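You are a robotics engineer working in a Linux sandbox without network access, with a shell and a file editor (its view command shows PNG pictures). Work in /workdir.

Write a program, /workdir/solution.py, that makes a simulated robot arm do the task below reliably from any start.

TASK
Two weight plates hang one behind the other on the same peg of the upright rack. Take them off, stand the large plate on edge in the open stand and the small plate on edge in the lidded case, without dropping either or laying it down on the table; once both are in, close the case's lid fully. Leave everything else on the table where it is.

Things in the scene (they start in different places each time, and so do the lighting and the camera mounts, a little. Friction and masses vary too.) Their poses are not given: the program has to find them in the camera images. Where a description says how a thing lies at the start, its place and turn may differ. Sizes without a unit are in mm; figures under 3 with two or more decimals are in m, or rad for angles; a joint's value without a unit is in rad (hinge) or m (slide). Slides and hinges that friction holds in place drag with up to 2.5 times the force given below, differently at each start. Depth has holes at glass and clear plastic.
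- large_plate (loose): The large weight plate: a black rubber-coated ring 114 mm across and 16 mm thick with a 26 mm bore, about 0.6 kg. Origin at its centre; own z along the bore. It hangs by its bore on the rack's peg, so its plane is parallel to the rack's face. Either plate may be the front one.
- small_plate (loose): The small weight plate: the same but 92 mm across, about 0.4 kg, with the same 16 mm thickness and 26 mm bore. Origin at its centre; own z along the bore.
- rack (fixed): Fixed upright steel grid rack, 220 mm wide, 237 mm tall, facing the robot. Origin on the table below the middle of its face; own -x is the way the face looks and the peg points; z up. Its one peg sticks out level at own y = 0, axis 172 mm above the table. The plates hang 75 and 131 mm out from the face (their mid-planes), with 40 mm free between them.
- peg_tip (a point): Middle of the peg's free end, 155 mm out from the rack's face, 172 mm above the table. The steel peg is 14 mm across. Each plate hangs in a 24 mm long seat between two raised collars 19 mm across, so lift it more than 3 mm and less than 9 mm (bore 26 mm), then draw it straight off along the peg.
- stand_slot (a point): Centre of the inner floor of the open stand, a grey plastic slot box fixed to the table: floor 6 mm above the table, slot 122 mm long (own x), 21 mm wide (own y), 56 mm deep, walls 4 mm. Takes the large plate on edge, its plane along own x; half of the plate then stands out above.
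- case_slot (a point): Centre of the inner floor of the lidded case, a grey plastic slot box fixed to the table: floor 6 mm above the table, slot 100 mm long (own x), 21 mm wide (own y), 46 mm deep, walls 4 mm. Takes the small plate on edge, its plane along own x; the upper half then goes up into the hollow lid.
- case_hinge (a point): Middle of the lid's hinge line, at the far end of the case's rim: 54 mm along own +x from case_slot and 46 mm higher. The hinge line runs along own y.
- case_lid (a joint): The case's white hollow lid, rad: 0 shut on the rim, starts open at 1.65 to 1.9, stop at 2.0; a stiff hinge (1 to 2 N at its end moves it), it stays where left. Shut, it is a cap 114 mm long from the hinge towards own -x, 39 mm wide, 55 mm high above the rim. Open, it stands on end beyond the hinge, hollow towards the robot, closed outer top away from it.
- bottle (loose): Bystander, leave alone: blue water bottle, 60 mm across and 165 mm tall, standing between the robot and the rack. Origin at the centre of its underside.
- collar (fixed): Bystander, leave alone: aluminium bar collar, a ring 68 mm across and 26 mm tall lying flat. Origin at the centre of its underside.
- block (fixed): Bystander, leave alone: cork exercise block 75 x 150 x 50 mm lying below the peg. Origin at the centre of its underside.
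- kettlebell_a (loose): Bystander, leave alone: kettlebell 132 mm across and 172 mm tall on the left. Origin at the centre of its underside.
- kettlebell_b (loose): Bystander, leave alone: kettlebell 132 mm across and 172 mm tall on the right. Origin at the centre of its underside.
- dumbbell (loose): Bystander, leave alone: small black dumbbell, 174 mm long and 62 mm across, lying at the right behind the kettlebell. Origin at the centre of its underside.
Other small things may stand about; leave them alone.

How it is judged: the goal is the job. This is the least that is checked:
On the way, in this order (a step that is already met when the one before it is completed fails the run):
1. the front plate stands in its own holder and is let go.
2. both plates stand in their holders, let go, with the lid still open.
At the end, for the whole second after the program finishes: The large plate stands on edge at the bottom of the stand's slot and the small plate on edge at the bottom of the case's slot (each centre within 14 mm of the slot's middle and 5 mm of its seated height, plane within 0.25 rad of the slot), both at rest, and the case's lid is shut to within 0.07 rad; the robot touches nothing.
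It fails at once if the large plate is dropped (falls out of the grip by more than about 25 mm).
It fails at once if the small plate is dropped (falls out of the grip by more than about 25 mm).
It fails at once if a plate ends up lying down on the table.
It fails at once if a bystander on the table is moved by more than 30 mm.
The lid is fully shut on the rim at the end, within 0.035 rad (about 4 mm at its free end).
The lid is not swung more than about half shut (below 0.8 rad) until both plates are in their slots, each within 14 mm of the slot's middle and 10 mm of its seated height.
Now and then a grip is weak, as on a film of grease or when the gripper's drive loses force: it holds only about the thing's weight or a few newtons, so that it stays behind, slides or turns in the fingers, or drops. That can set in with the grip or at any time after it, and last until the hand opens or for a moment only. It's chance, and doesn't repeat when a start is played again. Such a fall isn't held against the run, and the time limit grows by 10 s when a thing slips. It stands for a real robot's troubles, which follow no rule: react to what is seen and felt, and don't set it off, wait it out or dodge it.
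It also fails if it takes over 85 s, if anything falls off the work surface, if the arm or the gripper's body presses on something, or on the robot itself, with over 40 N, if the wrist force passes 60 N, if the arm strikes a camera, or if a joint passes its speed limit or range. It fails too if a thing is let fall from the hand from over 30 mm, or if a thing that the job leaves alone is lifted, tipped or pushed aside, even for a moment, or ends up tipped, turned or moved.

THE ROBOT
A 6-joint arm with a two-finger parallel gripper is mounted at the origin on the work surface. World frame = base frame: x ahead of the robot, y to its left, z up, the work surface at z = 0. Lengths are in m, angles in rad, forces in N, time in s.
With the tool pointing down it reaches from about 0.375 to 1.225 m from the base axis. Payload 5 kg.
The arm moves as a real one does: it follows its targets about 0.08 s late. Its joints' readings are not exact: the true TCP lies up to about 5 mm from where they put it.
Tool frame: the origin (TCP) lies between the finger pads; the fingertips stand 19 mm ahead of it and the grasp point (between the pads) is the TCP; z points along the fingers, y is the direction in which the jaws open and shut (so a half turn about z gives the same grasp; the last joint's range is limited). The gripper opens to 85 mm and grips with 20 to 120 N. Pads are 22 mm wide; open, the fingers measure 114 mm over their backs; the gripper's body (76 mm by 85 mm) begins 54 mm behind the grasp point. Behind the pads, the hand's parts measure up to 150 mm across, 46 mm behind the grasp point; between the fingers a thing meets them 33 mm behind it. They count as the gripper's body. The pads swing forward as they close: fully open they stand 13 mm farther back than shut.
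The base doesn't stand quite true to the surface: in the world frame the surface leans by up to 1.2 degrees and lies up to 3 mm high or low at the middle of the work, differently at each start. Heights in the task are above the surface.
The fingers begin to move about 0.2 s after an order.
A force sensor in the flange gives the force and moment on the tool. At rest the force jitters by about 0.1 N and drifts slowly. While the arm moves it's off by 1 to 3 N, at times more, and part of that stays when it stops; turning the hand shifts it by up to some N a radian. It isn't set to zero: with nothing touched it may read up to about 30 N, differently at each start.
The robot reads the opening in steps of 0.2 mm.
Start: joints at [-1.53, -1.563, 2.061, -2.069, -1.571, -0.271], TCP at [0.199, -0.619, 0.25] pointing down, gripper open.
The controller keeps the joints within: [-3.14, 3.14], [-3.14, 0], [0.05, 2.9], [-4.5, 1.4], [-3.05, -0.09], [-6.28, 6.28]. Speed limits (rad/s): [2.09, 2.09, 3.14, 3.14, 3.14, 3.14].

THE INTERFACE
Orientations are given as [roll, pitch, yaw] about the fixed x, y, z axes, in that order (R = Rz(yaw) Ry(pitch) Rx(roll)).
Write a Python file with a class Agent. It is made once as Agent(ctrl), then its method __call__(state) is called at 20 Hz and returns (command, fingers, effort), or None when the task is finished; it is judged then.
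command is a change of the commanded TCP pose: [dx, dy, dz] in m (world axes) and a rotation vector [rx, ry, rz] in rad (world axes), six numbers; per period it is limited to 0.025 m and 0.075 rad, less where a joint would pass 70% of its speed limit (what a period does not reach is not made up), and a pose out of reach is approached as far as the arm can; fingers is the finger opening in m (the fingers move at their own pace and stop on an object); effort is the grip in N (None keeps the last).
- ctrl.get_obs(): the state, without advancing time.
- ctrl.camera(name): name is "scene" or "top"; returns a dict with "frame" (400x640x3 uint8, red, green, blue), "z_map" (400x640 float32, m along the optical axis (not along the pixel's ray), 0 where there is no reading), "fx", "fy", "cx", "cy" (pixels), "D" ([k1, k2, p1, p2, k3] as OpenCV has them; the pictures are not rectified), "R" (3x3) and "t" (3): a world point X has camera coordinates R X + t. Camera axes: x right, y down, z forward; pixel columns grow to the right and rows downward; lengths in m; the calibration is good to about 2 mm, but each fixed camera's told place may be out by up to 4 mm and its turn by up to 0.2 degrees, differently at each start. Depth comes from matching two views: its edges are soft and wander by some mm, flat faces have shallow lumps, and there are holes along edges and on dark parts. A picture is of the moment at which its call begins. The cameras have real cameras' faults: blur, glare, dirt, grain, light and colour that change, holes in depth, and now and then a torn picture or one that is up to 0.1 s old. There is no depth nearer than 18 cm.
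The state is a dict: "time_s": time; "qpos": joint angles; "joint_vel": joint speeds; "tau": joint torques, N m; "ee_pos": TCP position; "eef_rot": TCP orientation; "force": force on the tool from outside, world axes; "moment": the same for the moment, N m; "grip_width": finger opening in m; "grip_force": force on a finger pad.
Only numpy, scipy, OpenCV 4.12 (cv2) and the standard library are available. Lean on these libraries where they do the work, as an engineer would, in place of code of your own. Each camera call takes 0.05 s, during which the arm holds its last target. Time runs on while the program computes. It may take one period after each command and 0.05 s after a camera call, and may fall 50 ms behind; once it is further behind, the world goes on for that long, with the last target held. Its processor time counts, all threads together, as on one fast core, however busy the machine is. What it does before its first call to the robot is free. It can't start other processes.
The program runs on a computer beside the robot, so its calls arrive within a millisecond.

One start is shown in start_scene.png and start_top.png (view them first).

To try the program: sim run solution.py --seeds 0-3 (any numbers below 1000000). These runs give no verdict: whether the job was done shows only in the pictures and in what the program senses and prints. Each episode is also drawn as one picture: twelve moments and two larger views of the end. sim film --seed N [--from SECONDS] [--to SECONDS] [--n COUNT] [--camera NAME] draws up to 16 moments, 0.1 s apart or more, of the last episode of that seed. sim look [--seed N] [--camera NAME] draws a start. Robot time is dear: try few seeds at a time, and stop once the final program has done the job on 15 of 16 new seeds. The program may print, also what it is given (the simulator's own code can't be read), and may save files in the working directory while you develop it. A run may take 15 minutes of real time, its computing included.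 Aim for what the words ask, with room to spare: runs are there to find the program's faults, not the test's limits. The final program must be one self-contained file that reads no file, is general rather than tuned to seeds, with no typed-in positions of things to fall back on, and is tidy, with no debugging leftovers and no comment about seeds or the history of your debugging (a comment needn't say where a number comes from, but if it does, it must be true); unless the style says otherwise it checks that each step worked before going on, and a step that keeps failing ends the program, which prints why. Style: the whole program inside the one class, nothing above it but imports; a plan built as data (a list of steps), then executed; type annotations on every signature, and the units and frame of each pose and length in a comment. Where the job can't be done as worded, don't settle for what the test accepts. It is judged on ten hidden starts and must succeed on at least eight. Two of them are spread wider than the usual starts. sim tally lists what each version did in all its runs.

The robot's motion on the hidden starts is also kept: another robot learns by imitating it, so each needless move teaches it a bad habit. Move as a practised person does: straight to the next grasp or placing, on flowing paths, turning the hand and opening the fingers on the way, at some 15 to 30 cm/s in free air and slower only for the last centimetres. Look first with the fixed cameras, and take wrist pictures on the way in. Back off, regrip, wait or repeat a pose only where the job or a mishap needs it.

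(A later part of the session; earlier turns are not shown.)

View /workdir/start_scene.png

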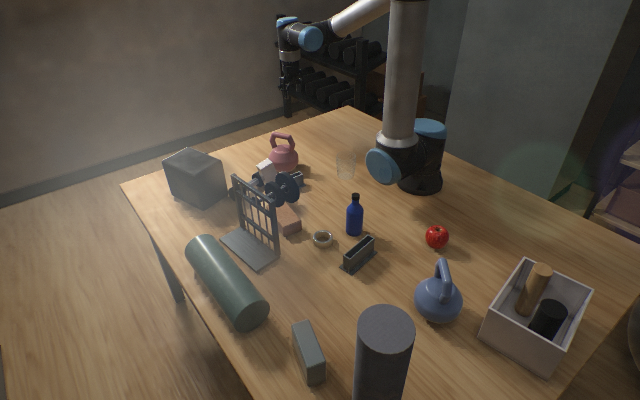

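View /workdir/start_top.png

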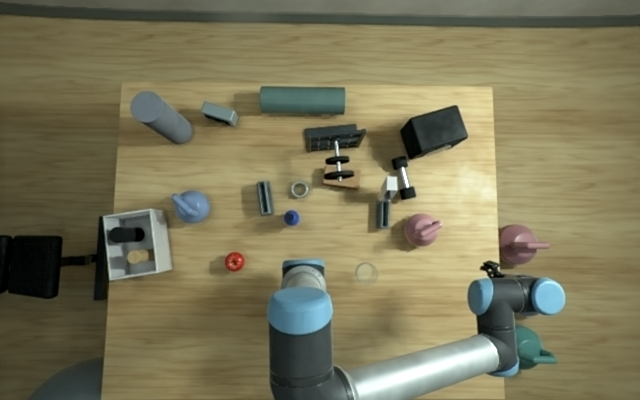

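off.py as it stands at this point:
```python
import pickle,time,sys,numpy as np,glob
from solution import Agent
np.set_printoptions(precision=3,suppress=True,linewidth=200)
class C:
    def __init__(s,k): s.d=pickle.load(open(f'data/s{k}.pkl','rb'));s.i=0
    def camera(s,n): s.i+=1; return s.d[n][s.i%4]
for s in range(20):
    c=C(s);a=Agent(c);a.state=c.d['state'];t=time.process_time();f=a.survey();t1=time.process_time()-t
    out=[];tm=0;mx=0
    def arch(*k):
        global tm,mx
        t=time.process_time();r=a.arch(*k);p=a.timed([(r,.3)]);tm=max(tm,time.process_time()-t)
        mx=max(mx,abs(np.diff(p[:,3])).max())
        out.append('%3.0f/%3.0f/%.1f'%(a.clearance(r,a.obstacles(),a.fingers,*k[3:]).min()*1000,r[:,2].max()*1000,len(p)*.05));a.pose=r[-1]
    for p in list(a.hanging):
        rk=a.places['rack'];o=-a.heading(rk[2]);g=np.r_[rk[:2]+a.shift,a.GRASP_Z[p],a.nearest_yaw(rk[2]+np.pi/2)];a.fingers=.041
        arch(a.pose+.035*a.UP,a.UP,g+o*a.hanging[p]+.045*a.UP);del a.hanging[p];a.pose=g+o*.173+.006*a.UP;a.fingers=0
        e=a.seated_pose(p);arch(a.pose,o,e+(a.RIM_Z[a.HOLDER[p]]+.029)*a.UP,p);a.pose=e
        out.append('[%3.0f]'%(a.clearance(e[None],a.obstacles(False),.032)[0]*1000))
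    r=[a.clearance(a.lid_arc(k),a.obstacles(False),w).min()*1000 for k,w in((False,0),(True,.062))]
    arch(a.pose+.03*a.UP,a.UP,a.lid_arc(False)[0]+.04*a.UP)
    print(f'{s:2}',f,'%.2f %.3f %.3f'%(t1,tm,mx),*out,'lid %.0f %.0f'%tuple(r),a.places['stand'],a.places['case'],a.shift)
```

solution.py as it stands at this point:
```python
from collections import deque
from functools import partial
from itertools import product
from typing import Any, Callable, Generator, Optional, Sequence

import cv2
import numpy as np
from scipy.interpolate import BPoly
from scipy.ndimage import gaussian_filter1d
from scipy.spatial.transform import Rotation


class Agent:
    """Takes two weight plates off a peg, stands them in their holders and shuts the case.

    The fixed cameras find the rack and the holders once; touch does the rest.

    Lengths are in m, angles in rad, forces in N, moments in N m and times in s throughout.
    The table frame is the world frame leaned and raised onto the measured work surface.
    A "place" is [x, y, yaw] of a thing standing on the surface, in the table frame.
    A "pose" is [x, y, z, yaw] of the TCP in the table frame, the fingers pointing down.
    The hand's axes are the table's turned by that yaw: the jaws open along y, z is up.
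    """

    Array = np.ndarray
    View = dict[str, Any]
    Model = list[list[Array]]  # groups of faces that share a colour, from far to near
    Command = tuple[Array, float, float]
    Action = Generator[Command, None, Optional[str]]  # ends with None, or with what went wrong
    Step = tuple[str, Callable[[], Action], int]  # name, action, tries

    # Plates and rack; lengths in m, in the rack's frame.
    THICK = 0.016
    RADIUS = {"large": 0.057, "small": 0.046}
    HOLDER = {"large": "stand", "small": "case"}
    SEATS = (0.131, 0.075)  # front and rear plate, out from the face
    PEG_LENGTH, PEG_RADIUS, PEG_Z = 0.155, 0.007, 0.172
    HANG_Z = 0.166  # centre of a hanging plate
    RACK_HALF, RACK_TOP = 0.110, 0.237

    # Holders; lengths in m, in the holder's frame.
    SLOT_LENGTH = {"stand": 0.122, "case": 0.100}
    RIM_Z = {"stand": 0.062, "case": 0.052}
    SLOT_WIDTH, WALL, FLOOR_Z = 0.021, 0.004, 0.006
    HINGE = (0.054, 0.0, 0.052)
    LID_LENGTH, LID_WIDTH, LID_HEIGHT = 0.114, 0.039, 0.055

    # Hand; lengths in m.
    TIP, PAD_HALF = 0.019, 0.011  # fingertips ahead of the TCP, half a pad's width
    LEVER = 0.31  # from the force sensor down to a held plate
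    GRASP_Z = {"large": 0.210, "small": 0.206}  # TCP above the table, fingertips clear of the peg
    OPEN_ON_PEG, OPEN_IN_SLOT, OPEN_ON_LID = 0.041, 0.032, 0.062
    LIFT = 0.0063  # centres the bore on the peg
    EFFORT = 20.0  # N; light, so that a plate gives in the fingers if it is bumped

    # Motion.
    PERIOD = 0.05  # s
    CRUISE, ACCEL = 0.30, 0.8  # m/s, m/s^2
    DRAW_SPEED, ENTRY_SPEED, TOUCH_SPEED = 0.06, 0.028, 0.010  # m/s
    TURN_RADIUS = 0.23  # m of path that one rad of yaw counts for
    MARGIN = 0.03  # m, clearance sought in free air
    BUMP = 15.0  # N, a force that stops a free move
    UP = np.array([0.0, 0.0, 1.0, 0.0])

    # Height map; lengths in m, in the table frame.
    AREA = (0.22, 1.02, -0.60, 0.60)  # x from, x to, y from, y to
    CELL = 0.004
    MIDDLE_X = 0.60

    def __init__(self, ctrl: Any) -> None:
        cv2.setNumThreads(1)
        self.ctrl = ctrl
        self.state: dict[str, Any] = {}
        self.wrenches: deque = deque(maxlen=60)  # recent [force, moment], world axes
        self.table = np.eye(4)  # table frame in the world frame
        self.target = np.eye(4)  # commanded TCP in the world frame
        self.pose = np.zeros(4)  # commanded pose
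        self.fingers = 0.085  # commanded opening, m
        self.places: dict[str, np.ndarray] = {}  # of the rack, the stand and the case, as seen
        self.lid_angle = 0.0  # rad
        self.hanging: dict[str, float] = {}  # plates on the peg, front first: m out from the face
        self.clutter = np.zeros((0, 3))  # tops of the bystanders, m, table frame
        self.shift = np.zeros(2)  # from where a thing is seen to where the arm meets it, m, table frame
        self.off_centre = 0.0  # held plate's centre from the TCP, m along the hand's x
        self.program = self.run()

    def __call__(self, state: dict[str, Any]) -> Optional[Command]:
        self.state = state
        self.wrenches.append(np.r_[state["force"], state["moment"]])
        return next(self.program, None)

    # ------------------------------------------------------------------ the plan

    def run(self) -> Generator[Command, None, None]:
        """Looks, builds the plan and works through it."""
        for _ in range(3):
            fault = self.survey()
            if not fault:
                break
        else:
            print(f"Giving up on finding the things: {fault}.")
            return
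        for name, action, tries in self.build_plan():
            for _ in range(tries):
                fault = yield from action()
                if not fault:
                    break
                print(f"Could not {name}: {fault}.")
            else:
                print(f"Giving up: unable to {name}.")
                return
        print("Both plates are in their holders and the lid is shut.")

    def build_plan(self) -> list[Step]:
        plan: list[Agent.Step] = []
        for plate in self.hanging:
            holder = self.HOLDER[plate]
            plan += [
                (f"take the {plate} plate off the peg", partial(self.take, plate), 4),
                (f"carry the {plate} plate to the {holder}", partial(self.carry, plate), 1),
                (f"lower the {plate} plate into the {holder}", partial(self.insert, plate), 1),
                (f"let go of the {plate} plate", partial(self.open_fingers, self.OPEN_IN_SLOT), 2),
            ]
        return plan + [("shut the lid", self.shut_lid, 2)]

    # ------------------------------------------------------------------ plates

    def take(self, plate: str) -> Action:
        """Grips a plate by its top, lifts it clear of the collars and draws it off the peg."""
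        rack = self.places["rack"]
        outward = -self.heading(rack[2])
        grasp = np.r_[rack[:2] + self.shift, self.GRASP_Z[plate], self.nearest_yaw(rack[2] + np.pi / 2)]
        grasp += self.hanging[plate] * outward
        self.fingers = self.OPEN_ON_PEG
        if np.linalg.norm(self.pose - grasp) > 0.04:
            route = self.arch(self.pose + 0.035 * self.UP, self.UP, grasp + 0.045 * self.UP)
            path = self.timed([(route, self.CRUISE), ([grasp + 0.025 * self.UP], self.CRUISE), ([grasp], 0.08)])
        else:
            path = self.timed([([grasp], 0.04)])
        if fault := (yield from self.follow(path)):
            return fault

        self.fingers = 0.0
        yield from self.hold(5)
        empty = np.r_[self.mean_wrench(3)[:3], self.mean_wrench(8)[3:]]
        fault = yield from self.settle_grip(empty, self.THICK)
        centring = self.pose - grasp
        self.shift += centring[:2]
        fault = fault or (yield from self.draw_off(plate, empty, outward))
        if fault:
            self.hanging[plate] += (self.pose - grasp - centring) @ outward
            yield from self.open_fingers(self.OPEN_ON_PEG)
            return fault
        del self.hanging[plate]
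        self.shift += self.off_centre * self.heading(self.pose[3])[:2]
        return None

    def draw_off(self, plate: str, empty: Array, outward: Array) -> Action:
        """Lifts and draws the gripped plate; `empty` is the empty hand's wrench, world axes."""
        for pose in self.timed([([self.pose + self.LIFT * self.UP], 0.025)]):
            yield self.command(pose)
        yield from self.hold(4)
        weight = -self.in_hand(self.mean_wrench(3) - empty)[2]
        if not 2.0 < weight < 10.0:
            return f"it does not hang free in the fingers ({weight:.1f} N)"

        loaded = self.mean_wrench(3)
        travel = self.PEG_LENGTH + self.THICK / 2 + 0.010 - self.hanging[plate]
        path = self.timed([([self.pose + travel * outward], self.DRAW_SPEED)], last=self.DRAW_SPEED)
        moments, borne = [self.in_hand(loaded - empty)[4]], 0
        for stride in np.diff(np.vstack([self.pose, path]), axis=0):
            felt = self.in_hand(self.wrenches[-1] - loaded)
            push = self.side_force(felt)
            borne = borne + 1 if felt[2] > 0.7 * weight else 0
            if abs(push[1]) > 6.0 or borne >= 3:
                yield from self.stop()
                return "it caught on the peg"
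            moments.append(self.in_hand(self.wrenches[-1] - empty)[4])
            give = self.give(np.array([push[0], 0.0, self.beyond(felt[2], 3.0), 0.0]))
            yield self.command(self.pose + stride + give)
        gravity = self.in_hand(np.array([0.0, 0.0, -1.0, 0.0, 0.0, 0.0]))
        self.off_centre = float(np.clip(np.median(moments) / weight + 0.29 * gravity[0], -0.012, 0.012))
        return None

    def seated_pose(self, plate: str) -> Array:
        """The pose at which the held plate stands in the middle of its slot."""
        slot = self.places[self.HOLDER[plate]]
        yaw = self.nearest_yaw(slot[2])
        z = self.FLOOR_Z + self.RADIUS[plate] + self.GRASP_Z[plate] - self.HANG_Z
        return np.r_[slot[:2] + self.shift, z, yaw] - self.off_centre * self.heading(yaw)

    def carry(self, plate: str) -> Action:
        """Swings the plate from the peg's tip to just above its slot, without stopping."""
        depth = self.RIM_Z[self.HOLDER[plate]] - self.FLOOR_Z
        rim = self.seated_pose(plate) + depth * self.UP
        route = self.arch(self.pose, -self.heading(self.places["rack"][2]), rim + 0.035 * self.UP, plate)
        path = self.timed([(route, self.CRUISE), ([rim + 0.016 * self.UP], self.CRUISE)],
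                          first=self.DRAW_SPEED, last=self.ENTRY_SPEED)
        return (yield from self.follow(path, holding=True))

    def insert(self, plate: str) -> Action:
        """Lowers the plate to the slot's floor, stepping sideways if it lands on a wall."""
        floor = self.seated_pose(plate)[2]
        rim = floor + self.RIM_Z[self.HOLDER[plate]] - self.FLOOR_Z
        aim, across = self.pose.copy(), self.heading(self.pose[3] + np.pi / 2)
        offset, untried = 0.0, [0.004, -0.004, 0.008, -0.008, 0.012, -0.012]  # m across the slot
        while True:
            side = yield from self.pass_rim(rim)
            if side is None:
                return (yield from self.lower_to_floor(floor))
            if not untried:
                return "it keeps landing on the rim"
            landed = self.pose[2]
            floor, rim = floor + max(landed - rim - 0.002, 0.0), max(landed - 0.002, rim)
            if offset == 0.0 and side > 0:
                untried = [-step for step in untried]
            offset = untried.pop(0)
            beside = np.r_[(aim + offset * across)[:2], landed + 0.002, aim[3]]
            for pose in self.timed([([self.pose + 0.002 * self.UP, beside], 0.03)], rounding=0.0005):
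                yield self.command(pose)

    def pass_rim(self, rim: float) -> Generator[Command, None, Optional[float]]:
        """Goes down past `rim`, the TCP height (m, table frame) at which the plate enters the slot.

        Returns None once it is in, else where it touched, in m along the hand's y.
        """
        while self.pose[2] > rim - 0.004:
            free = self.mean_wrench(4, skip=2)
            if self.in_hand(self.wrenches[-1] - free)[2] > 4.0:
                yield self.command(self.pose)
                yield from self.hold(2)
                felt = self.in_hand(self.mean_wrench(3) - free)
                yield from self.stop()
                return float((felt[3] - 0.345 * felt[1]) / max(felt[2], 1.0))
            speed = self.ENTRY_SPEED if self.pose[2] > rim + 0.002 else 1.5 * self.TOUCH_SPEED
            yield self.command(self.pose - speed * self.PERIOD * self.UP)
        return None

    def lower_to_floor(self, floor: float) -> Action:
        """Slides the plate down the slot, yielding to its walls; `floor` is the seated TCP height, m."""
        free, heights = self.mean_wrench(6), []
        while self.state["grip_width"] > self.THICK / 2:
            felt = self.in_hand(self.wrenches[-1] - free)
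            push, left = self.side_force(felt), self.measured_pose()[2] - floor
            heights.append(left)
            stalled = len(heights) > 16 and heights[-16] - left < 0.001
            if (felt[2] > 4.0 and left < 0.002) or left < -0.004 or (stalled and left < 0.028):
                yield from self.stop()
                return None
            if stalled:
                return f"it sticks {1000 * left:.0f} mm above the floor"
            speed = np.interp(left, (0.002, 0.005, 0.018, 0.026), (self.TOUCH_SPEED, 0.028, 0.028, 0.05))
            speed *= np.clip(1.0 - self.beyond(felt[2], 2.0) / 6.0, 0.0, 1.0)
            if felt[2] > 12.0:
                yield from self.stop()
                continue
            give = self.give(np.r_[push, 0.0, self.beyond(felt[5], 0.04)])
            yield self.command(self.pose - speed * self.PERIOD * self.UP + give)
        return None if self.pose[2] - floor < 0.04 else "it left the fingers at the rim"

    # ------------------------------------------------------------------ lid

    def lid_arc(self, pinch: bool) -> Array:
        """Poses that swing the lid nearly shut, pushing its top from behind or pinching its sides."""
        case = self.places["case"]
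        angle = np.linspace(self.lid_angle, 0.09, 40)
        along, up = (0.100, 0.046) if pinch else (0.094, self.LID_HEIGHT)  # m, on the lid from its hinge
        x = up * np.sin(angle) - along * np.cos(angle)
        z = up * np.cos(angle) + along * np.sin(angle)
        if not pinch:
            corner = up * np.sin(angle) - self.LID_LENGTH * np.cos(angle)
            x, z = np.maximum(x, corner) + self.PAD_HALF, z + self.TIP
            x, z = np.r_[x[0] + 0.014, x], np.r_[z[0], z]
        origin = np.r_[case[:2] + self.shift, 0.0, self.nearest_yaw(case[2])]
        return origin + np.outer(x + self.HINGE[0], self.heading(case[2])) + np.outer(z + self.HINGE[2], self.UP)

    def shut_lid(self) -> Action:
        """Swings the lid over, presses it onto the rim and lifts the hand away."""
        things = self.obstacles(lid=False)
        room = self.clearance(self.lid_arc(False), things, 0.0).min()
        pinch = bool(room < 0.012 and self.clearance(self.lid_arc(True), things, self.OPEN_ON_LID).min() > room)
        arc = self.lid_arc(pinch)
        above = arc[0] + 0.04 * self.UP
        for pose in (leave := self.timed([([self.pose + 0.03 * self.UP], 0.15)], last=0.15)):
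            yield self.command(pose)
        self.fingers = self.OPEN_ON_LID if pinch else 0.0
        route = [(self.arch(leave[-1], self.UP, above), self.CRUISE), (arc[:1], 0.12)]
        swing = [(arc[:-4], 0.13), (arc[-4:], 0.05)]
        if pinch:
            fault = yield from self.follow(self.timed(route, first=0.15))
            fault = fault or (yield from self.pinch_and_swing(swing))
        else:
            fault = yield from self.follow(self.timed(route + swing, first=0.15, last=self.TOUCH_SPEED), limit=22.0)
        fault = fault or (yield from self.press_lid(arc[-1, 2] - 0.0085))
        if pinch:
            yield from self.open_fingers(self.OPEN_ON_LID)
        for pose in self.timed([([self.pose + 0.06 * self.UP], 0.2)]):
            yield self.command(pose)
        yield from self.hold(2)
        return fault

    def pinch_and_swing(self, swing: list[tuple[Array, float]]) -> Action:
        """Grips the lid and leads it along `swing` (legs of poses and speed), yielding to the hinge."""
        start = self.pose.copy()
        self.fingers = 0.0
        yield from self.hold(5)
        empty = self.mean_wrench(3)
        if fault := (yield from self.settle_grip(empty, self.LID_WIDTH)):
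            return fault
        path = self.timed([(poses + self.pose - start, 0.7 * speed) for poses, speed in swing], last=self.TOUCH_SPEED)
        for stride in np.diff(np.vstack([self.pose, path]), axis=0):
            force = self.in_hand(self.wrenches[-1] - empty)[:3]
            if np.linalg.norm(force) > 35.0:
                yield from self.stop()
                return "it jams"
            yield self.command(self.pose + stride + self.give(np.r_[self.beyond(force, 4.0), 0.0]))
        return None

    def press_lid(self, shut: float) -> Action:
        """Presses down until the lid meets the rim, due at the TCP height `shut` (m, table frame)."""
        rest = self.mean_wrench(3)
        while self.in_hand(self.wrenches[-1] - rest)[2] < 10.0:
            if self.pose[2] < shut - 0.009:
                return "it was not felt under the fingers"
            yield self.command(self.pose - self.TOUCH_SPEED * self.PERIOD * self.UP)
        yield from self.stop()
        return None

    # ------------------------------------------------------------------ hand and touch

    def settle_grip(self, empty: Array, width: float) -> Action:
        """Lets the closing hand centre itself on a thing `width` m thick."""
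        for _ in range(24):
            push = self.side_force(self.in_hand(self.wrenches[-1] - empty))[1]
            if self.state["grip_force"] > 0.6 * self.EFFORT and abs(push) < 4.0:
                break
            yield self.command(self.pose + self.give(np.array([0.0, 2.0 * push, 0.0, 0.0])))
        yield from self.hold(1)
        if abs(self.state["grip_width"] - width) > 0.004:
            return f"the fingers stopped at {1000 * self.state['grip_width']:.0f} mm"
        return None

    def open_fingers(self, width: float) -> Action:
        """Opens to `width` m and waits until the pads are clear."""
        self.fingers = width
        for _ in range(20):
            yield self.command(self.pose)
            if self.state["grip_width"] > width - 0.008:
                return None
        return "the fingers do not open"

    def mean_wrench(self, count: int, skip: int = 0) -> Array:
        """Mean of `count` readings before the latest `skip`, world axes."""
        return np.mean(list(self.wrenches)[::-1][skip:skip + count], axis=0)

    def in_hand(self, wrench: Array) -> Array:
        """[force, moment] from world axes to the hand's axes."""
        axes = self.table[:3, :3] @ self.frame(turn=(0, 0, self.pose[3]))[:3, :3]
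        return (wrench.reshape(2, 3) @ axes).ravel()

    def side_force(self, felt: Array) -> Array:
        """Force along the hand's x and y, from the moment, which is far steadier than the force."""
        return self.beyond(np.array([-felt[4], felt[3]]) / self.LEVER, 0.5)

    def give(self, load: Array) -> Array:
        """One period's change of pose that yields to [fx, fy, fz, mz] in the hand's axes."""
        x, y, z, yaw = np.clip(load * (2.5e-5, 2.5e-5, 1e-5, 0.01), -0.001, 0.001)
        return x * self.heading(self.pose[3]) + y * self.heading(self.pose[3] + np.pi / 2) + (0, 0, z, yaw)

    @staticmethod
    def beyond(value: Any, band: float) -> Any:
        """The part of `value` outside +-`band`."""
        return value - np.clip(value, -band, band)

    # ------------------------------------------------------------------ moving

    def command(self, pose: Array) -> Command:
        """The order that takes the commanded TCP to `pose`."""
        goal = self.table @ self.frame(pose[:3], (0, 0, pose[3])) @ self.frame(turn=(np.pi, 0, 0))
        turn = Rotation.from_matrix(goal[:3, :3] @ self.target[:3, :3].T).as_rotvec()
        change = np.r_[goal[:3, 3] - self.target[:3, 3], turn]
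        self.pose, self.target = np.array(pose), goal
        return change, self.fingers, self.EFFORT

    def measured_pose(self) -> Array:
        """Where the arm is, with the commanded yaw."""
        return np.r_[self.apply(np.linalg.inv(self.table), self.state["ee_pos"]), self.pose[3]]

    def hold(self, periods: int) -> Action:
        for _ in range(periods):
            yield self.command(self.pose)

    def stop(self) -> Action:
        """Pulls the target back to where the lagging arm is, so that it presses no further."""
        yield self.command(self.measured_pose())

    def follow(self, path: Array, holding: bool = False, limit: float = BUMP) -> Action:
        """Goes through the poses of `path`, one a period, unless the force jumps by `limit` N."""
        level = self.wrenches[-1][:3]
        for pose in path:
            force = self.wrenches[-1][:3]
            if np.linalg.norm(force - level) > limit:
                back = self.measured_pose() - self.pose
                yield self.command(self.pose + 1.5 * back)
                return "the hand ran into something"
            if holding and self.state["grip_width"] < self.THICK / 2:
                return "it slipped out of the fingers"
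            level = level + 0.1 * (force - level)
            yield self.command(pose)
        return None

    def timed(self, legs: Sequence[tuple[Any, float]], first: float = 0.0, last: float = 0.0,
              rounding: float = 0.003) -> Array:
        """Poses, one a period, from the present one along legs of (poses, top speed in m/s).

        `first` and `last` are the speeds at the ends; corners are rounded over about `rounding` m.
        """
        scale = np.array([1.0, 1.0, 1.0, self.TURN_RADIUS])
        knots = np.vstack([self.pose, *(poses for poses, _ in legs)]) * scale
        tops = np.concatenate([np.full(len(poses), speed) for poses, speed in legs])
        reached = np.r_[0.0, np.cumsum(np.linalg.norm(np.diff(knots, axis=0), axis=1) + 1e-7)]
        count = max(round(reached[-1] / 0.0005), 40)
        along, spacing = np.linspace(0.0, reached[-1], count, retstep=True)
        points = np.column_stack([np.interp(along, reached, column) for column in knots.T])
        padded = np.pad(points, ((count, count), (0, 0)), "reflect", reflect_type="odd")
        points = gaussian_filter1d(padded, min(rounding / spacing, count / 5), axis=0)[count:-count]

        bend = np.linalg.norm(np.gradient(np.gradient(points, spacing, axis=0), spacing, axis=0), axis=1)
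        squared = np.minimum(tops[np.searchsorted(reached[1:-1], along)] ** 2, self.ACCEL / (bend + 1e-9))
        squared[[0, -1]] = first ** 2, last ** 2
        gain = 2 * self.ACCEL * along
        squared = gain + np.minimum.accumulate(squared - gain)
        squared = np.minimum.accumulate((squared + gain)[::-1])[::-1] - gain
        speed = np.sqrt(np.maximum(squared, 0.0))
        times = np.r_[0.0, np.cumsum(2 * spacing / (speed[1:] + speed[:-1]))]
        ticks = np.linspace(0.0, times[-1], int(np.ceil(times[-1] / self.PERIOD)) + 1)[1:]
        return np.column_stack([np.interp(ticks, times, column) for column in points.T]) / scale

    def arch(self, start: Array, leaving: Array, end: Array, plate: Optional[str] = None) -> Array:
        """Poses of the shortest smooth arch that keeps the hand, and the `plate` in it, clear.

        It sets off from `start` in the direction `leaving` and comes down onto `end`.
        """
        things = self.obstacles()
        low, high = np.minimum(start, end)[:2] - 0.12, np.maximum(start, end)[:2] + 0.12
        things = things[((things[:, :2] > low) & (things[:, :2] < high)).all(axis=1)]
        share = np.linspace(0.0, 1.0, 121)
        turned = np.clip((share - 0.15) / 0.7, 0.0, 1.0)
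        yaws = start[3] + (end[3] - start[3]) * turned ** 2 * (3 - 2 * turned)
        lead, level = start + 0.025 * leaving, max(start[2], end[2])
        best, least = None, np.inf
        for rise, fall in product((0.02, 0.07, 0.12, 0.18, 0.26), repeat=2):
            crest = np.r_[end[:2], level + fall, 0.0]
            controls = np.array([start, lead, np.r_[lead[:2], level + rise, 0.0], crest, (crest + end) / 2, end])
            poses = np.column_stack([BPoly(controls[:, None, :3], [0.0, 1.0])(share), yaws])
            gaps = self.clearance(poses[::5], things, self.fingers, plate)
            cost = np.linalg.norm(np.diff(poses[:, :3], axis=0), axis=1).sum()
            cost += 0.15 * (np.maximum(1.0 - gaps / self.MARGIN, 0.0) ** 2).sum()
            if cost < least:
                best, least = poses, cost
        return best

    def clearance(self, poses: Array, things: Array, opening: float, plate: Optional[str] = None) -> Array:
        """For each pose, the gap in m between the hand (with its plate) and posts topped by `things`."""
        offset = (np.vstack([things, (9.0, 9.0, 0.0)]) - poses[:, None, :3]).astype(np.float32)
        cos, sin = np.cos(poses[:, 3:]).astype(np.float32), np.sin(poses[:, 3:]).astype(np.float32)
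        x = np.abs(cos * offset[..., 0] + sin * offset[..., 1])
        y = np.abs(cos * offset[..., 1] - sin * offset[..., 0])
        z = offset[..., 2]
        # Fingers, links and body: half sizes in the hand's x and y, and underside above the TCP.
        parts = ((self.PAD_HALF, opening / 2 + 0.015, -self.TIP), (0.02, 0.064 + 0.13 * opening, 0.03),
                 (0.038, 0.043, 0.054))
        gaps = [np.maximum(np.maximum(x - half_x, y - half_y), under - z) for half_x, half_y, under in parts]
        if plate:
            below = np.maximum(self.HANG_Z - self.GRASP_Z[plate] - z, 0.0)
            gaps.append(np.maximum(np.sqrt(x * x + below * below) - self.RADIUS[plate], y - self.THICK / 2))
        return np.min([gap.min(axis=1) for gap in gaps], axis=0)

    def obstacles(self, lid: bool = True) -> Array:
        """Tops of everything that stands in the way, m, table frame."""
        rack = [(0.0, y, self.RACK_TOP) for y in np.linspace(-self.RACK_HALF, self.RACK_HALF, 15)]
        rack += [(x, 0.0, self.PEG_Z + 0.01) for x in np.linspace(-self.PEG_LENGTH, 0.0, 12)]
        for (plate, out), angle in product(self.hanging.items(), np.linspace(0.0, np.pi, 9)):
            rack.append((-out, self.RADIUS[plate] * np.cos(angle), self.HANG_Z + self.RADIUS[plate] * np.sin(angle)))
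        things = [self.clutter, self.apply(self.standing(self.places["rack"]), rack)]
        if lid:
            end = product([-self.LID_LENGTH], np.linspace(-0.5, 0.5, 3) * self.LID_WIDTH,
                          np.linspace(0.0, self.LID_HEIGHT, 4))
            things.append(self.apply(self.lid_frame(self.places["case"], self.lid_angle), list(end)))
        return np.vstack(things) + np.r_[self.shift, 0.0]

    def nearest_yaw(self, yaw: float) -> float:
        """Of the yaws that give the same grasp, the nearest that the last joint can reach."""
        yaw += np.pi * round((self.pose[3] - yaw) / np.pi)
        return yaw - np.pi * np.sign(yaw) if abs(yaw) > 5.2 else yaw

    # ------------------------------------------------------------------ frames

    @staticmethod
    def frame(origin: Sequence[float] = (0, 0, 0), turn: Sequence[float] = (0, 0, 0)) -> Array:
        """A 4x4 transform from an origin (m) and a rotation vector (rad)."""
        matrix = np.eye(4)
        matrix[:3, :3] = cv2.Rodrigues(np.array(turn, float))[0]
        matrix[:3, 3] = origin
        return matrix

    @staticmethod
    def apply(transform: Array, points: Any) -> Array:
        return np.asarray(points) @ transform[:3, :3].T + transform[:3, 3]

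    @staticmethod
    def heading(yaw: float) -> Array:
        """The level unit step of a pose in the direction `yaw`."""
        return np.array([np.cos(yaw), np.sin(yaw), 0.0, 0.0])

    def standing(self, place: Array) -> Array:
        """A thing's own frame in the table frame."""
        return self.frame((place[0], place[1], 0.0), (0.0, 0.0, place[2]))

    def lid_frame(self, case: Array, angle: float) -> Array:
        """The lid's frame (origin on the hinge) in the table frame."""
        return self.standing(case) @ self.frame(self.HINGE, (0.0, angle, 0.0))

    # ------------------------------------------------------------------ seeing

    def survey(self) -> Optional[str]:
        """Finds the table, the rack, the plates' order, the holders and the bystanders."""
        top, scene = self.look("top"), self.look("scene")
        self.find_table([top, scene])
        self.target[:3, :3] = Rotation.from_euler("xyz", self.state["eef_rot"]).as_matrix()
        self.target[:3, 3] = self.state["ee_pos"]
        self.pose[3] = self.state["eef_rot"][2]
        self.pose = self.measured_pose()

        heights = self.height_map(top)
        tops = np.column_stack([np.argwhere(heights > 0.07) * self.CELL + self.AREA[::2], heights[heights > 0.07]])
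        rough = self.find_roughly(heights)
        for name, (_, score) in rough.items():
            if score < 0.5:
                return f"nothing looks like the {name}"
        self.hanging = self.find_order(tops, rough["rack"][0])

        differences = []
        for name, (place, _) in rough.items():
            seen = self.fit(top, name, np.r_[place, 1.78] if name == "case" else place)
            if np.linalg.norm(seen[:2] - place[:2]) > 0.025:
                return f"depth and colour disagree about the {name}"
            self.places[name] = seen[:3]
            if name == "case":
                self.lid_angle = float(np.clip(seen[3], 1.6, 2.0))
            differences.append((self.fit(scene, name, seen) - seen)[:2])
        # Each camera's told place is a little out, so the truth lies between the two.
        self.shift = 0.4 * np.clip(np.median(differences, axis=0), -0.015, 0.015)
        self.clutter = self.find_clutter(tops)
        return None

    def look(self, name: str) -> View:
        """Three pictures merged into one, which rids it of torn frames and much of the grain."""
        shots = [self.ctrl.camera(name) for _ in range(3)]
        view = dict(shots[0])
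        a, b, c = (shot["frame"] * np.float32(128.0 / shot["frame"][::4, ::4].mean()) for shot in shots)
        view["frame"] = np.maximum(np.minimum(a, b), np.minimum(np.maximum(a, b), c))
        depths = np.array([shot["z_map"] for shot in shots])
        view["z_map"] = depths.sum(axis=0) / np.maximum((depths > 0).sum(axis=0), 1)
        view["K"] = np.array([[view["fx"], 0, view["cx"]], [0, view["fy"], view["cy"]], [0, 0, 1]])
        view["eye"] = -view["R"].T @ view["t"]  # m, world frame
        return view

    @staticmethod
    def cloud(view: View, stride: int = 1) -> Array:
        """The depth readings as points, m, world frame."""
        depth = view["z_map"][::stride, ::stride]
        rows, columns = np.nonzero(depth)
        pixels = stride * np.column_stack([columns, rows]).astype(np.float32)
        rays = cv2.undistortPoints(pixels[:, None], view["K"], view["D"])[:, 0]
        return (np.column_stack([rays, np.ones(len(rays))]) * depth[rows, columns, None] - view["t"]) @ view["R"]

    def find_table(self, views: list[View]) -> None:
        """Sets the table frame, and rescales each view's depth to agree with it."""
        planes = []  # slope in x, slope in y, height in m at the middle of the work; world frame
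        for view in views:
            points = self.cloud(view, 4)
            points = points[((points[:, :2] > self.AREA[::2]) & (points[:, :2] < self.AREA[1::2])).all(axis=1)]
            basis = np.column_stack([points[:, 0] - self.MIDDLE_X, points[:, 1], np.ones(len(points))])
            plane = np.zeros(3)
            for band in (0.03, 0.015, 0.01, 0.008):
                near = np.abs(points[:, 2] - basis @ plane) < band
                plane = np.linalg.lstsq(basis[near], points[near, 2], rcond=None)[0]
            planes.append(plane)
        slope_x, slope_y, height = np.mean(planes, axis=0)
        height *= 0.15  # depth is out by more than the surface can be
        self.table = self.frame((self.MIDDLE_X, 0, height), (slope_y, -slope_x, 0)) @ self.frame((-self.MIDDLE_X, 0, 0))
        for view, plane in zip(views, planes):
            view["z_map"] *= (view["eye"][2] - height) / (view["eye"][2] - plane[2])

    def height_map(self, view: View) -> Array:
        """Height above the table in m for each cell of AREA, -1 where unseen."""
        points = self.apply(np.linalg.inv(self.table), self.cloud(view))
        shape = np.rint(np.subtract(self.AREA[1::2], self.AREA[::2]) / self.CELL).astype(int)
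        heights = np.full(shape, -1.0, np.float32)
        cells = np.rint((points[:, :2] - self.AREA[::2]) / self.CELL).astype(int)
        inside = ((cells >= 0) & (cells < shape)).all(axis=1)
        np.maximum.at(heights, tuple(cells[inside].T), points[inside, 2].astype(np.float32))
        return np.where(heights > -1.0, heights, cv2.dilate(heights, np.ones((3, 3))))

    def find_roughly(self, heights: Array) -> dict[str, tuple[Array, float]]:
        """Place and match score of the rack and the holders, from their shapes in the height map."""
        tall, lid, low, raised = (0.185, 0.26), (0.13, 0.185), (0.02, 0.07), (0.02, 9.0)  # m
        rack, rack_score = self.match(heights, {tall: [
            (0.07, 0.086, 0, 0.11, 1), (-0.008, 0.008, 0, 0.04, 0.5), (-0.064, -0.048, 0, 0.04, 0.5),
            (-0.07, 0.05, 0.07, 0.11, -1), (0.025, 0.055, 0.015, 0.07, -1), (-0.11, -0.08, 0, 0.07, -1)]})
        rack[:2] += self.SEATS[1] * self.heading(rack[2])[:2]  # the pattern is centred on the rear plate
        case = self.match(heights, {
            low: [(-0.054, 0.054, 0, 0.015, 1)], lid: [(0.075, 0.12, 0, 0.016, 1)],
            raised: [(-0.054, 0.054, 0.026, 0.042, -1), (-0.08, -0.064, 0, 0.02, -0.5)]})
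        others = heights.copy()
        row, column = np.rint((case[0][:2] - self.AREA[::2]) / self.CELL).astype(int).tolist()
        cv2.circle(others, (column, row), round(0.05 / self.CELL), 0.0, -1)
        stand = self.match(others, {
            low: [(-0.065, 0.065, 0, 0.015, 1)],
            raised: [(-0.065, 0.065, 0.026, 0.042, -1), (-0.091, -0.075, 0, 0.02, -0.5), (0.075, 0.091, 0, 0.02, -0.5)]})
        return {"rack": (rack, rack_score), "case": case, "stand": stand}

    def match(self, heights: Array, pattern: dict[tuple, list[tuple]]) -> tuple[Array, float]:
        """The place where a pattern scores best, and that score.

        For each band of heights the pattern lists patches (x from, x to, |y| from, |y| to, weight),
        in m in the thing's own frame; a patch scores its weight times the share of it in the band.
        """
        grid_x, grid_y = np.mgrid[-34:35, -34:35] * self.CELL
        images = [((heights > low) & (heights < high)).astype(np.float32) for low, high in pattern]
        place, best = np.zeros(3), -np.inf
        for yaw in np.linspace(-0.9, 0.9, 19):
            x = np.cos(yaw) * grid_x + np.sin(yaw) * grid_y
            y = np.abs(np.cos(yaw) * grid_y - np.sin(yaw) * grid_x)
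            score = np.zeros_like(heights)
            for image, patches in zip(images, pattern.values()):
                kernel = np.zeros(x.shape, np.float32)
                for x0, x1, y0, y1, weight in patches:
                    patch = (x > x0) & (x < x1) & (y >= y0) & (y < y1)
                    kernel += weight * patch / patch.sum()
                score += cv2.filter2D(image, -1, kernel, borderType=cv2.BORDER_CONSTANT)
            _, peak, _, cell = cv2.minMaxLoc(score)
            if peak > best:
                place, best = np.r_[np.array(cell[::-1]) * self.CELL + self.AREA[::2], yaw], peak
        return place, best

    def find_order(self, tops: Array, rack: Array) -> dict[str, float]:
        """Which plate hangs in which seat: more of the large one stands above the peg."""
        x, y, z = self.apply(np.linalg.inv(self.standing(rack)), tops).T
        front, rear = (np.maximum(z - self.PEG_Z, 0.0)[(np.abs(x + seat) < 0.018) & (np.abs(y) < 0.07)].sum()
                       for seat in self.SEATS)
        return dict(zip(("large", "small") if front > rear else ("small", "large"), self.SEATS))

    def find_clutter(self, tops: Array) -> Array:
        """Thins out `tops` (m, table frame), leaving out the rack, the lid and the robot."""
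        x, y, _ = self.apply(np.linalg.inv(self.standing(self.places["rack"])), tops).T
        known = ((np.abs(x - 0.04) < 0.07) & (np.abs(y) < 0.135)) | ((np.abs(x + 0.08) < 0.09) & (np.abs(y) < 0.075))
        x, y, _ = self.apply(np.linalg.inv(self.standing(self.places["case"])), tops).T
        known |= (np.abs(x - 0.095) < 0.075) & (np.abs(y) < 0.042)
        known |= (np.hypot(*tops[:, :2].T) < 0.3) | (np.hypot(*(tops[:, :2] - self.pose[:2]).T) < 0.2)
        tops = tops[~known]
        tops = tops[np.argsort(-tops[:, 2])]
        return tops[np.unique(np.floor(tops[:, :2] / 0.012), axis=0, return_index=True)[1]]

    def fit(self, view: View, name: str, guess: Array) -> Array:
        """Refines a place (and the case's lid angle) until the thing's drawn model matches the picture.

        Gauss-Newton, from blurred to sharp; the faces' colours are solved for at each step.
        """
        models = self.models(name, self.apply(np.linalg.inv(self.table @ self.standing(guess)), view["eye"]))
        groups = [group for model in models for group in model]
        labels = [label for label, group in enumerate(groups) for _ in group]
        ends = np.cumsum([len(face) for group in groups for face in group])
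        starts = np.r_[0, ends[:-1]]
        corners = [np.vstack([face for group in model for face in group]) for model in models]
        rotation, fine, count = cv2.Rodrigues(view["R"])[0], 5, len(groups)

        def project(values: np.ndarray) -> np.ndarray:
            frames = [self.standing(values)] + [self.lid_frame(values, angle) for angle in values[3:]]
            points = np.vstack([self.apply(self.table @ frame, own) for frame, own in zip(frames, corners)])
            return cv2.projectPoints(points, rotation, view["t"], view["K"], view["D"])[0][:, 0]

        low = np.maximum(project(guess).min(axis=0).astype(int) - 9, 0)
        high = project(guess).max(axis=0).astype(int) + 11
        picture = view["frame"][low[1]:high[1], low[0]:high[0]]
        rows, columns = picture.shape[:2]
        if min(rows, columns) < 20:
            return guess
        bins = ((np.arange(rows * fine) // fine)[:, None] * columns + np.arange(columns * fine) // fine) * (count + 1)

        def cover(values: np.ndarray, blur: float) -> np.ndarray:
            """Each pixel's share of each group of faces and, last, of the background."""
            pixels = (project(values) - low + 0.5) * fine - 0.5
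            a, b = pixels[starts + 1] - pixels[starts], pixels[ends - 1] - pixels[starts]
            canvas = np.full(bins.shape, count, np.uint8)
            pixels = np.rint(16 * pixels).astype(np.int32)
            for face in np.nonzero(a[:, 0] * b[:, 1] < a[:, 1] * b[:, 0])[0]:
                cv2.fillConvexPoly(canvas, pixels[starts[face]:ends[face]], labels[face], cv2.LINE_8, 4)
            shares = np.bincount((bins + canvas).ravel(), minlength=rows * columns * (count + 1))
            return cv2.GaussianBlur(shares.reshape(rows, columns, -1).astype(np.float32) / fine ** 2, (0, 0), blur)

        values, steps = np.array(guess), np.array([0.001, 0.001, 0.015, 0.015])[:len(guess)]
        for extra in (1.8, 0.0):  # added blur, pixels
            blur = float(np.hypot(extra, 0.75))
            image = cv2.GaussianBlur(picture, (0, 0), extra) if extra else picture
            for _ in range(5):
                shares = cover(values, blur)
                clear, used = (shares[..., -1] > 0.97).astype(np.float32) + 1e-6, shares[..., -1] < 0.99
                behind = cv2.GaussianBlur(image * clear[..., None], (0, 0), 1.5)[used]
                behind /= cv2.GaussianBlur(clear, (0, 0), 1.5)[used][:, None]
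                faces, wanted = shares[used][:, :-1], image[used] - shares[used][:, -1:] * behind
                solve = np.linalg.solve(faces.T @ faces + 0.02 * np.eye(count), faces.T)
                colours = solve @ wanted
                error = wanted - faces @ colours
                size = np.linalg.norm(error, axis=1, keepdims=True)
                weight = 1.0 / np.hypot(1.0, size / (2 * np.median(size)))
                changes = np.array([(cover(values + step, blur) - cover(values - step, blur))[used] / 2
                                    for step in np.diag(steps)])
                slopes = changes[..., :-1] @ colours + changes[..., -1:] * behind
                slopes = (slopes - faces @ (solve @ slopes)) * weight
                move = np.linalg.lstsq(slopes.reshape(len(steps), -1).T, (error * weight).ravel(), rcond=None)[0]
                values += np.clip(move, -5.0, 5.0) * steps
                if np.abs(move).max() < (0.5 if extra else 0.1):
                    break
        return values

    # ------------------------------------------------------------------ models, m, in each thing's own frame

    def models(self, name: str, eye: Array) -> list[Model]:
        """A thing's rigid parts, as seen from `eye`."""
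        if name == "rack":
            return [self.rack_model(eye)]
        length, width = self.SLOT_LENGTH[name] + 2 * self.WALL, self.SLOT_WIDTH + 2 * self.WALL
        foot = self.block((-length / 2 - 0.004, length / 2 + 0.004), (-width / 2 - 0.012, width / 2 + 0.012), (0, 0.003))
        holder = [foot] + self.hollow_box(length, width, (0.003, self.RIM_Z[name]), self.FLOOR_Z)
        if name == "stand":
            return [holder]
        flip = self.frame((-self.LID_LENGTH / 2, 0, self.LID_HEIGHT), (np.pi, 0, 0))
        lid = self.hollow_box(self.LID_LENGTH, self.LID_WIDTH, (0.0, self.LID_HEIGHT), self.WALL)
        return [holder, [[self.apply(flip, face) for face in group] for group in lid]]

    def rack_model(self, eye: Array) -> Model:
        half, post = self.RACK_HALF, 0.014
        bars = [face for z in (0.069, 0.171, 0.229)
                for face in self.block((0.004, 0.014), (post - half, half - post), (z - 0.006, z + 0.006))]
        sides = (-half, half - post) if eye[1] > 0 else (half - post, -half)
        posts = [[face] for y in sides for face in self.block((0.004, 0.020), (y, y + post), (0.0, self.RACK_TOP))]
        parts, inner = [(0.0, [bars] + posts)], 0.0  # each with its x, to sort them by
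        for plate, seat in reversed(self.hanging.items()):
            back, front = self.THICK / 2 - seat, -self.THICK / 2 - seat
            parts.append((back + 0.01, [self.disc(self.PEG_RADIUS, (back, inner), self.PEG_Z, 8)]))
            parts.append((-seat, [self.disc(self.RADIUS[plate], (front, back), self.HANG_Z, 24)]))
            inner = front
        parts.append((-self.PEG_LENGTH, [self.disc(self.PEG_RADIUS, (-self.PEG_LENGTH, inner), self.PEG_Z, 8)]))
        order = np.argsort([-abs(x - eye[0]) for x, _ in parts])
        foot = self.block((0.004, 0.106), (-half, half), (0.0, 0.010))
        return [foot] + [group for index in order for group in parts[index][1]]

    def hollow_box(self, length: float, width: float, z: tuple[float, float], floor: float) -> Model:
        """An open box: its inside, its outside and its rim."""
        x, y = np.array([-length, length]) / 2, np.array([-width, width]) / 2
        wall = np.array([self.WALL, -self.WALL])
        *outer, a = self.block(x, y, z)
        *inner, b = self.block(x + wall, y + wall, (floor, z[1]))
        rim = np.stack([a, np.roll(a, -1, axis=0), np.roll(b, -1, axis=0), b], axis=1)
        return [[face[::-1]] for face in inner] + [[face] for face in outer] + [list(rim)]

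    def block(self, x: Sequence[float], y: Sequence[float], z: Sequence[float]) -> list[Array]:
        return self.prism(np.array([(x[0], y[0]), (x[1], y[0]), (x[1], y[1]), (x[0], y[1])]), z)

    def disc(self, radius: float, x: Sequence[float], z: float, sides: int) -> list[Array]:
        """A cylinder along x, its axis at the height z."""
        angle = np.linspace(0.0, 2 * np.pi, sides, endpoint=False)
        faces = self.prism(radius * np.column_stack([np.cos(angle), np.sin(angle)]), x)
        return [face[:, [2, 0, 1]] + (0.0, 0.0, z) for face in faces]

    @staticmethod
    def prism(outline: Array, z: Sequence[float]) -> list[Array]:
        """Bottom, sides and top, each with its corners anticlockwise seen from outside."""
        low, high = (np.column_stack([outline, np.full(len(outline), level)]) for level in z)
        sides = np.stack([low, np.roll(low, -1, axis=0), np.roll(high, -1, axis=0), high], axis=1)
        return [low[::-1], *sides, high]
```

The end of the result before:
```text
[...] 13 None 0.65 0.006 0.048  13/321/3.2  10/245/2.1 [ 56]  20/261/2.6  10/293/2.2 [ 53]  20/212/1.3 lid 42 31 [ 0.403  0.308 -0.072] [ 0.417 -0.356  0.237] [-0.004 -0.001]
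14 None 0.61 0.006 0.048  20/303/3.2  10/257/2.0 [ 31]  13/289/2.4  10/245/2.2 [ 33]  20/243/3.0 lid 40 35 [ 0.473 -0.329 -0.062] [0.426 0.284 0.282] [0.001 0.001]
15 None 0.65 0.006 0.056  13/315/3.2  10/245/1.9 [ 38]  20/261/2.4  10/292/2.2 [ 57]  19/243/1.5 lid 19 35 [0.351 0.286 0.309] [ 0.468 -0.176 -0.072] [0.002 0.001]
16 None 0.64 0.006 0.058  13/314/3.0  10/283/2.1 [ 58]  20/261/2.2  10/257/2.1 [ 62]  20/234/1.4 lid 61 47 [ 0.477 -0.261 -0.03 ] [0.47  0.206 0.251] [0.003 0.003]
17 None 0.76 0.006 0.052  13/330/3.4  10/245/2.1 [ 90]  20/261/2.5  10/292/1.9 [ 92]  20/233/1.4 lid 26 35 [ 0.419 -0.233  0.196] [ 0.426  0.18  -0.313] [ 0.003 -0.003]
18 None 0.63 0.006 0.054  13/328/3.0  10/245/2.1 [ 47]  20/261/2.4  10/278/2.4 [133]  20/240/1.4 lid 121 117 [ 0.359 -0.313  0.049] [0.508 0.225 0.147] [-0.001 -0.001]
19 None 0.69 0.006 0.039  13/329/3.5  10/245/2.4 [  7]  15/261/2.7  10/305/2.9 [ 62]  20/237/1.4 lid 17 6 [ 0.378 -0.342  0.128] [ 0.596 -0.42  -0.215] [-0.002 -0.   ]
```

```bash
cd /workdir; python3 - <<'E'
s=open('solution.py').read()
s=s.replace('''        tall, lid, low, raised = (0.185, 0.26), (0.13, 0.185), (0.02, 0.07), (0.02, 9.0)  # m
''','''        tall, lid, low, raised = (0.185, 0.26), (0.13, 0.185), (0.018, 0.056), (0.02, 9.0)  # m
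''')
s=s.replace('''lid: [(0.075, 0.12, 0, 0.016, 1)],
''','''
            lid: [(0.075, 0.12, 0, 0.016, 1), (0.06, 0.135, 0.03, 0.05, -2)],
''').replace("1)], \n","1)],\n")
open('solution.py','w').write(s)
E
cat > marg.py <<'E'
import pickle,numpy as np,cv2,glob
from solution import Agent
np.set_printoptions(precision=2,suppress=True,linewidth=200)
class C:
    def __init__(s,k): s.d=pickle.load(open(f'data/s{k}.pkl','rb'));s.i=0
    def camera(s,n): s.i+=1; return s.d[n][s.i%4]
class A(Agent):
    def match(s,h,p):
        r=super().match(h,p);h2=h.copy();i,j=np.rint((r[0][:2]-s.AREA[::2])/s.CELL).astype(int).tolist();cv2.circle(h2,(j,i),30,0.,-1)
        q=super().match(h2,p);print('%.2f %.2f'%(r[1],q[1]),r[0],q[0],end=' | ');return r
for k in range(20):
    a=A(C(k));t=a.look('top');a.find_table([t,a.look('scene')]);print(k,end=' ');a.find_roughly(a.height_map(t));print()
E
export OPENBLAS_NUM_THREADS=1; python3 marg.py
```

```text
0 1.28 0.43 [ 0.64  0.06 -0.1 ] [0.26 0.02 0.  ] | 1.88 0.94 [ 0.49 -0.35  0.1 ] [ 0.48  0.24 -0.3 ] | 0.93 0.35 [ 0.5   0.24 -0.3 ] [ 0.63 -0.07 -0.8 ] | 
1 1.36 0.47 [0.55 0.06 0.3 ] [0.3  0.07 0.3 ] | 1.74 0.95 [ 0.44  0.26 -0.1 ] [0.33 0.46 0.  ] | 0.84 0.34 [ 0.34 -0.3  -0.2 ] [0.46 0.15 0.2 ] | 
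2 1.30 0.41 [ 0.63 -0.07  0.  ] [0.31 0.07 0.3 ] | 1.71 1.01 [ 0.42 -0.21  0.2 ] [0.36 0.44 0.  ] | 0.83 0.34 [ 0.49  0.22 -0.2 ] [0.62 0.1  0.4 ] | 
3 1.31 0.33 [0.62 0.07 0.  ] [0.3  0.08 0.5 ] | 1.57 0.97 [ 0.48 -0.13  0.1 ] [0.45 0.22 0.1 ] | 0.96 0.32 [0.46 0.22 0.1 ] [ 0.55 -0.02 -0.3 ] | 
4 1.45 0.48 [ 0.62  0.08 -0.2 ] [0.26 0.01 0.  ] | 1.69 0.97 [0.5 0.3 0.2] [0.35 0.48 0.  ] | 0.86 0.27 [ 0.41 -0.3  -0.3 ] [ 0.57 -0.35 -0.3 ] | 
5 1.44 0.47 [ 0.61 -0.11 -0.5 ] [0.26 0.01 0.  ] | 1.88 0.99 [ 0.49  0.24 -0.3 ] [0.35 0.51 0.  ] | 0.93 0.40 [ 0.43 -0.3   0.2 ] [ 0.57 -0.38  0.1 ] | 
6 1.34 0.47 [ 0.63 -0.02  0.2 ] [0.26 0.01 0.  ] | 1.58 0.94 [ 0.39 -0.28  0.2 ] [0.48 0.24 0.2 ] | 0.93 0.38 [0.5  0.24 0.2 ] [ 0.54 -0.39  0.9 ] | 
7 1.20 0.44 [ 0.63  0.03 -0.5 ] [0.31 0.07 0.3 ] | 1.63 1.04 [0.47 0.24 0.1 ] [0.28 0.42 0.  ] | 0.91 0.38 [ 0.53 -0.24  0.  ] [ 0.53 -0.38  0.8 ] | 
8 1.34 0.42 [ 0.6 -0.   0.2] [0.3  0.06 0.3 ] | 1.61 0.99 [ 0.46 -0.26 -0.3 ] [ 0.34 -0.5   0.5 ] | 0.95 0.31 [ 0.4  0.2 -0.3] [ 0.58 -0.08  0.2 ] | 
9 1.47 0.46 [0.63 0.02 0.  ] [0.26 0.01 0.  ] | 1.86 0.92 [ 0.48  0.22 -0.2 ] [ 0.34 -0.33  0.  ] | 0.93 0.33 [ 0.35 -0.33  0.  ] [ 0.65 -0.36  0.1 ] | 
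10 1.49 0.48 [ 0.62  0.13 -0.2 ] [0.25 0.01 0.  ] | 1.89 0.94 [ 0.43 -0.3   0.  ] [ 0.34  0.48 -0.6 ] | 0.84 0.35 [0.42 0.2  0.2 ] [ 0.56 -0.42  0.7 ] | 
11 1.40 0.41 [ 0.6  -0.01  0.2 ] [0.3  0.06 0.3 ] | 1.57 0.96 [ 0.38 -0.18  0.1 ] [ 0.36  0.47 -0.3 ] | 0.81 0.35 [0.42 0.13 0.1 ] [ 0.59 -0.08  0.  ] | 
12 1.18 0.42 [0.57 0.15 0.4 ] [0.26 0.02 0.  ] | 1.88 0.94 [ 0.43  0.28 -0.2 ] [ 0.36 -0.34 -0.1 ] | 0.95 0.41 [ 0.37 -0.34 -0.2 ] [ 0.51 -0.46  0.8 ] | 
13 1.49 0.48 [ 0.64 -0.04 -0.3 ] [0.31 0.06 0.3 ] | 1.71 0.93 [ 0.42 -0.36  0.3 ] [0.36 0.41 0.8 ] | 0.93 0.33 [ 0.4   0.32 -0.1 ] [ 0.58 -0.42  0.8 ] | 
14 1.34 0.40 [ 0.63 -0.02 -0.1 ] [0.3  0.08 0.5 ] | 1.80 1.00 [0.42 0.29 0.2 ] [0.4  0.36 0.9 ] | 0.93 0.44 [ 0.48 -0.34  0.  ] [ 0.59 -0.41  0.9 ] | 
15 1.30 0.46 [ 0.64 -0.01 -0.3 ] [ 0.31 -0.02 -0.2 ] | 1.58 0.97 [ 0.47 -0.18 -0.1 ] [0.28 0.44 0.  ] | 0.93 0.37 [0.36 0.3  0.3 ] [ 0.56 -0.42  0.9 ] | 
16 1.24 0.48 [ 0.62 -0.1  -0.1 ] [0.26 0.   0.  ] | 1.67 0.98 [0.47 0.21 0.2 ] [ 0.29 -0.38 -0.6 ] | 0.80 0.37 [ 0.48 -0.26 -0.1 ] [ 0.64 -0.37  0.  ] | 
17 1.41 0.45 [0.63 0.06 0.4 ] [0.26 0.01 0.  ] | 1.68 0.91 [ 0.43  0.18 -0.3 ] [ 0.36  0.47 -0.5 ] | 0.87 0.39 [ 0.42 -0.24  0.2 ] [ 0.74  0.19 -0.9 ] | 
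18 1.30 0.37 [ 0.64 -0.1   0.2 ] [ 0.32 -0.02  0.  ] | 1.64 0.90 [0.51 0.23 0.1 ] [0.3  0.48 0.  ] | 0.84 0.40 [ 0.36 -0.32  0.  ] [0.43 0.55 0.  ] | 
19 1.32 0.37 [ 0.63  0.06 -0.2 ] [ 0.23  0.06 -0.7 ] | 1.52 0.87 [0.48 0.34 0.1 ] [ 0.37 -0.35  0.2 ] | 0.89 0.41 [ 0.38 -0.35  0.1 ] [ 0.51 -0.42  0.3 ] |
```

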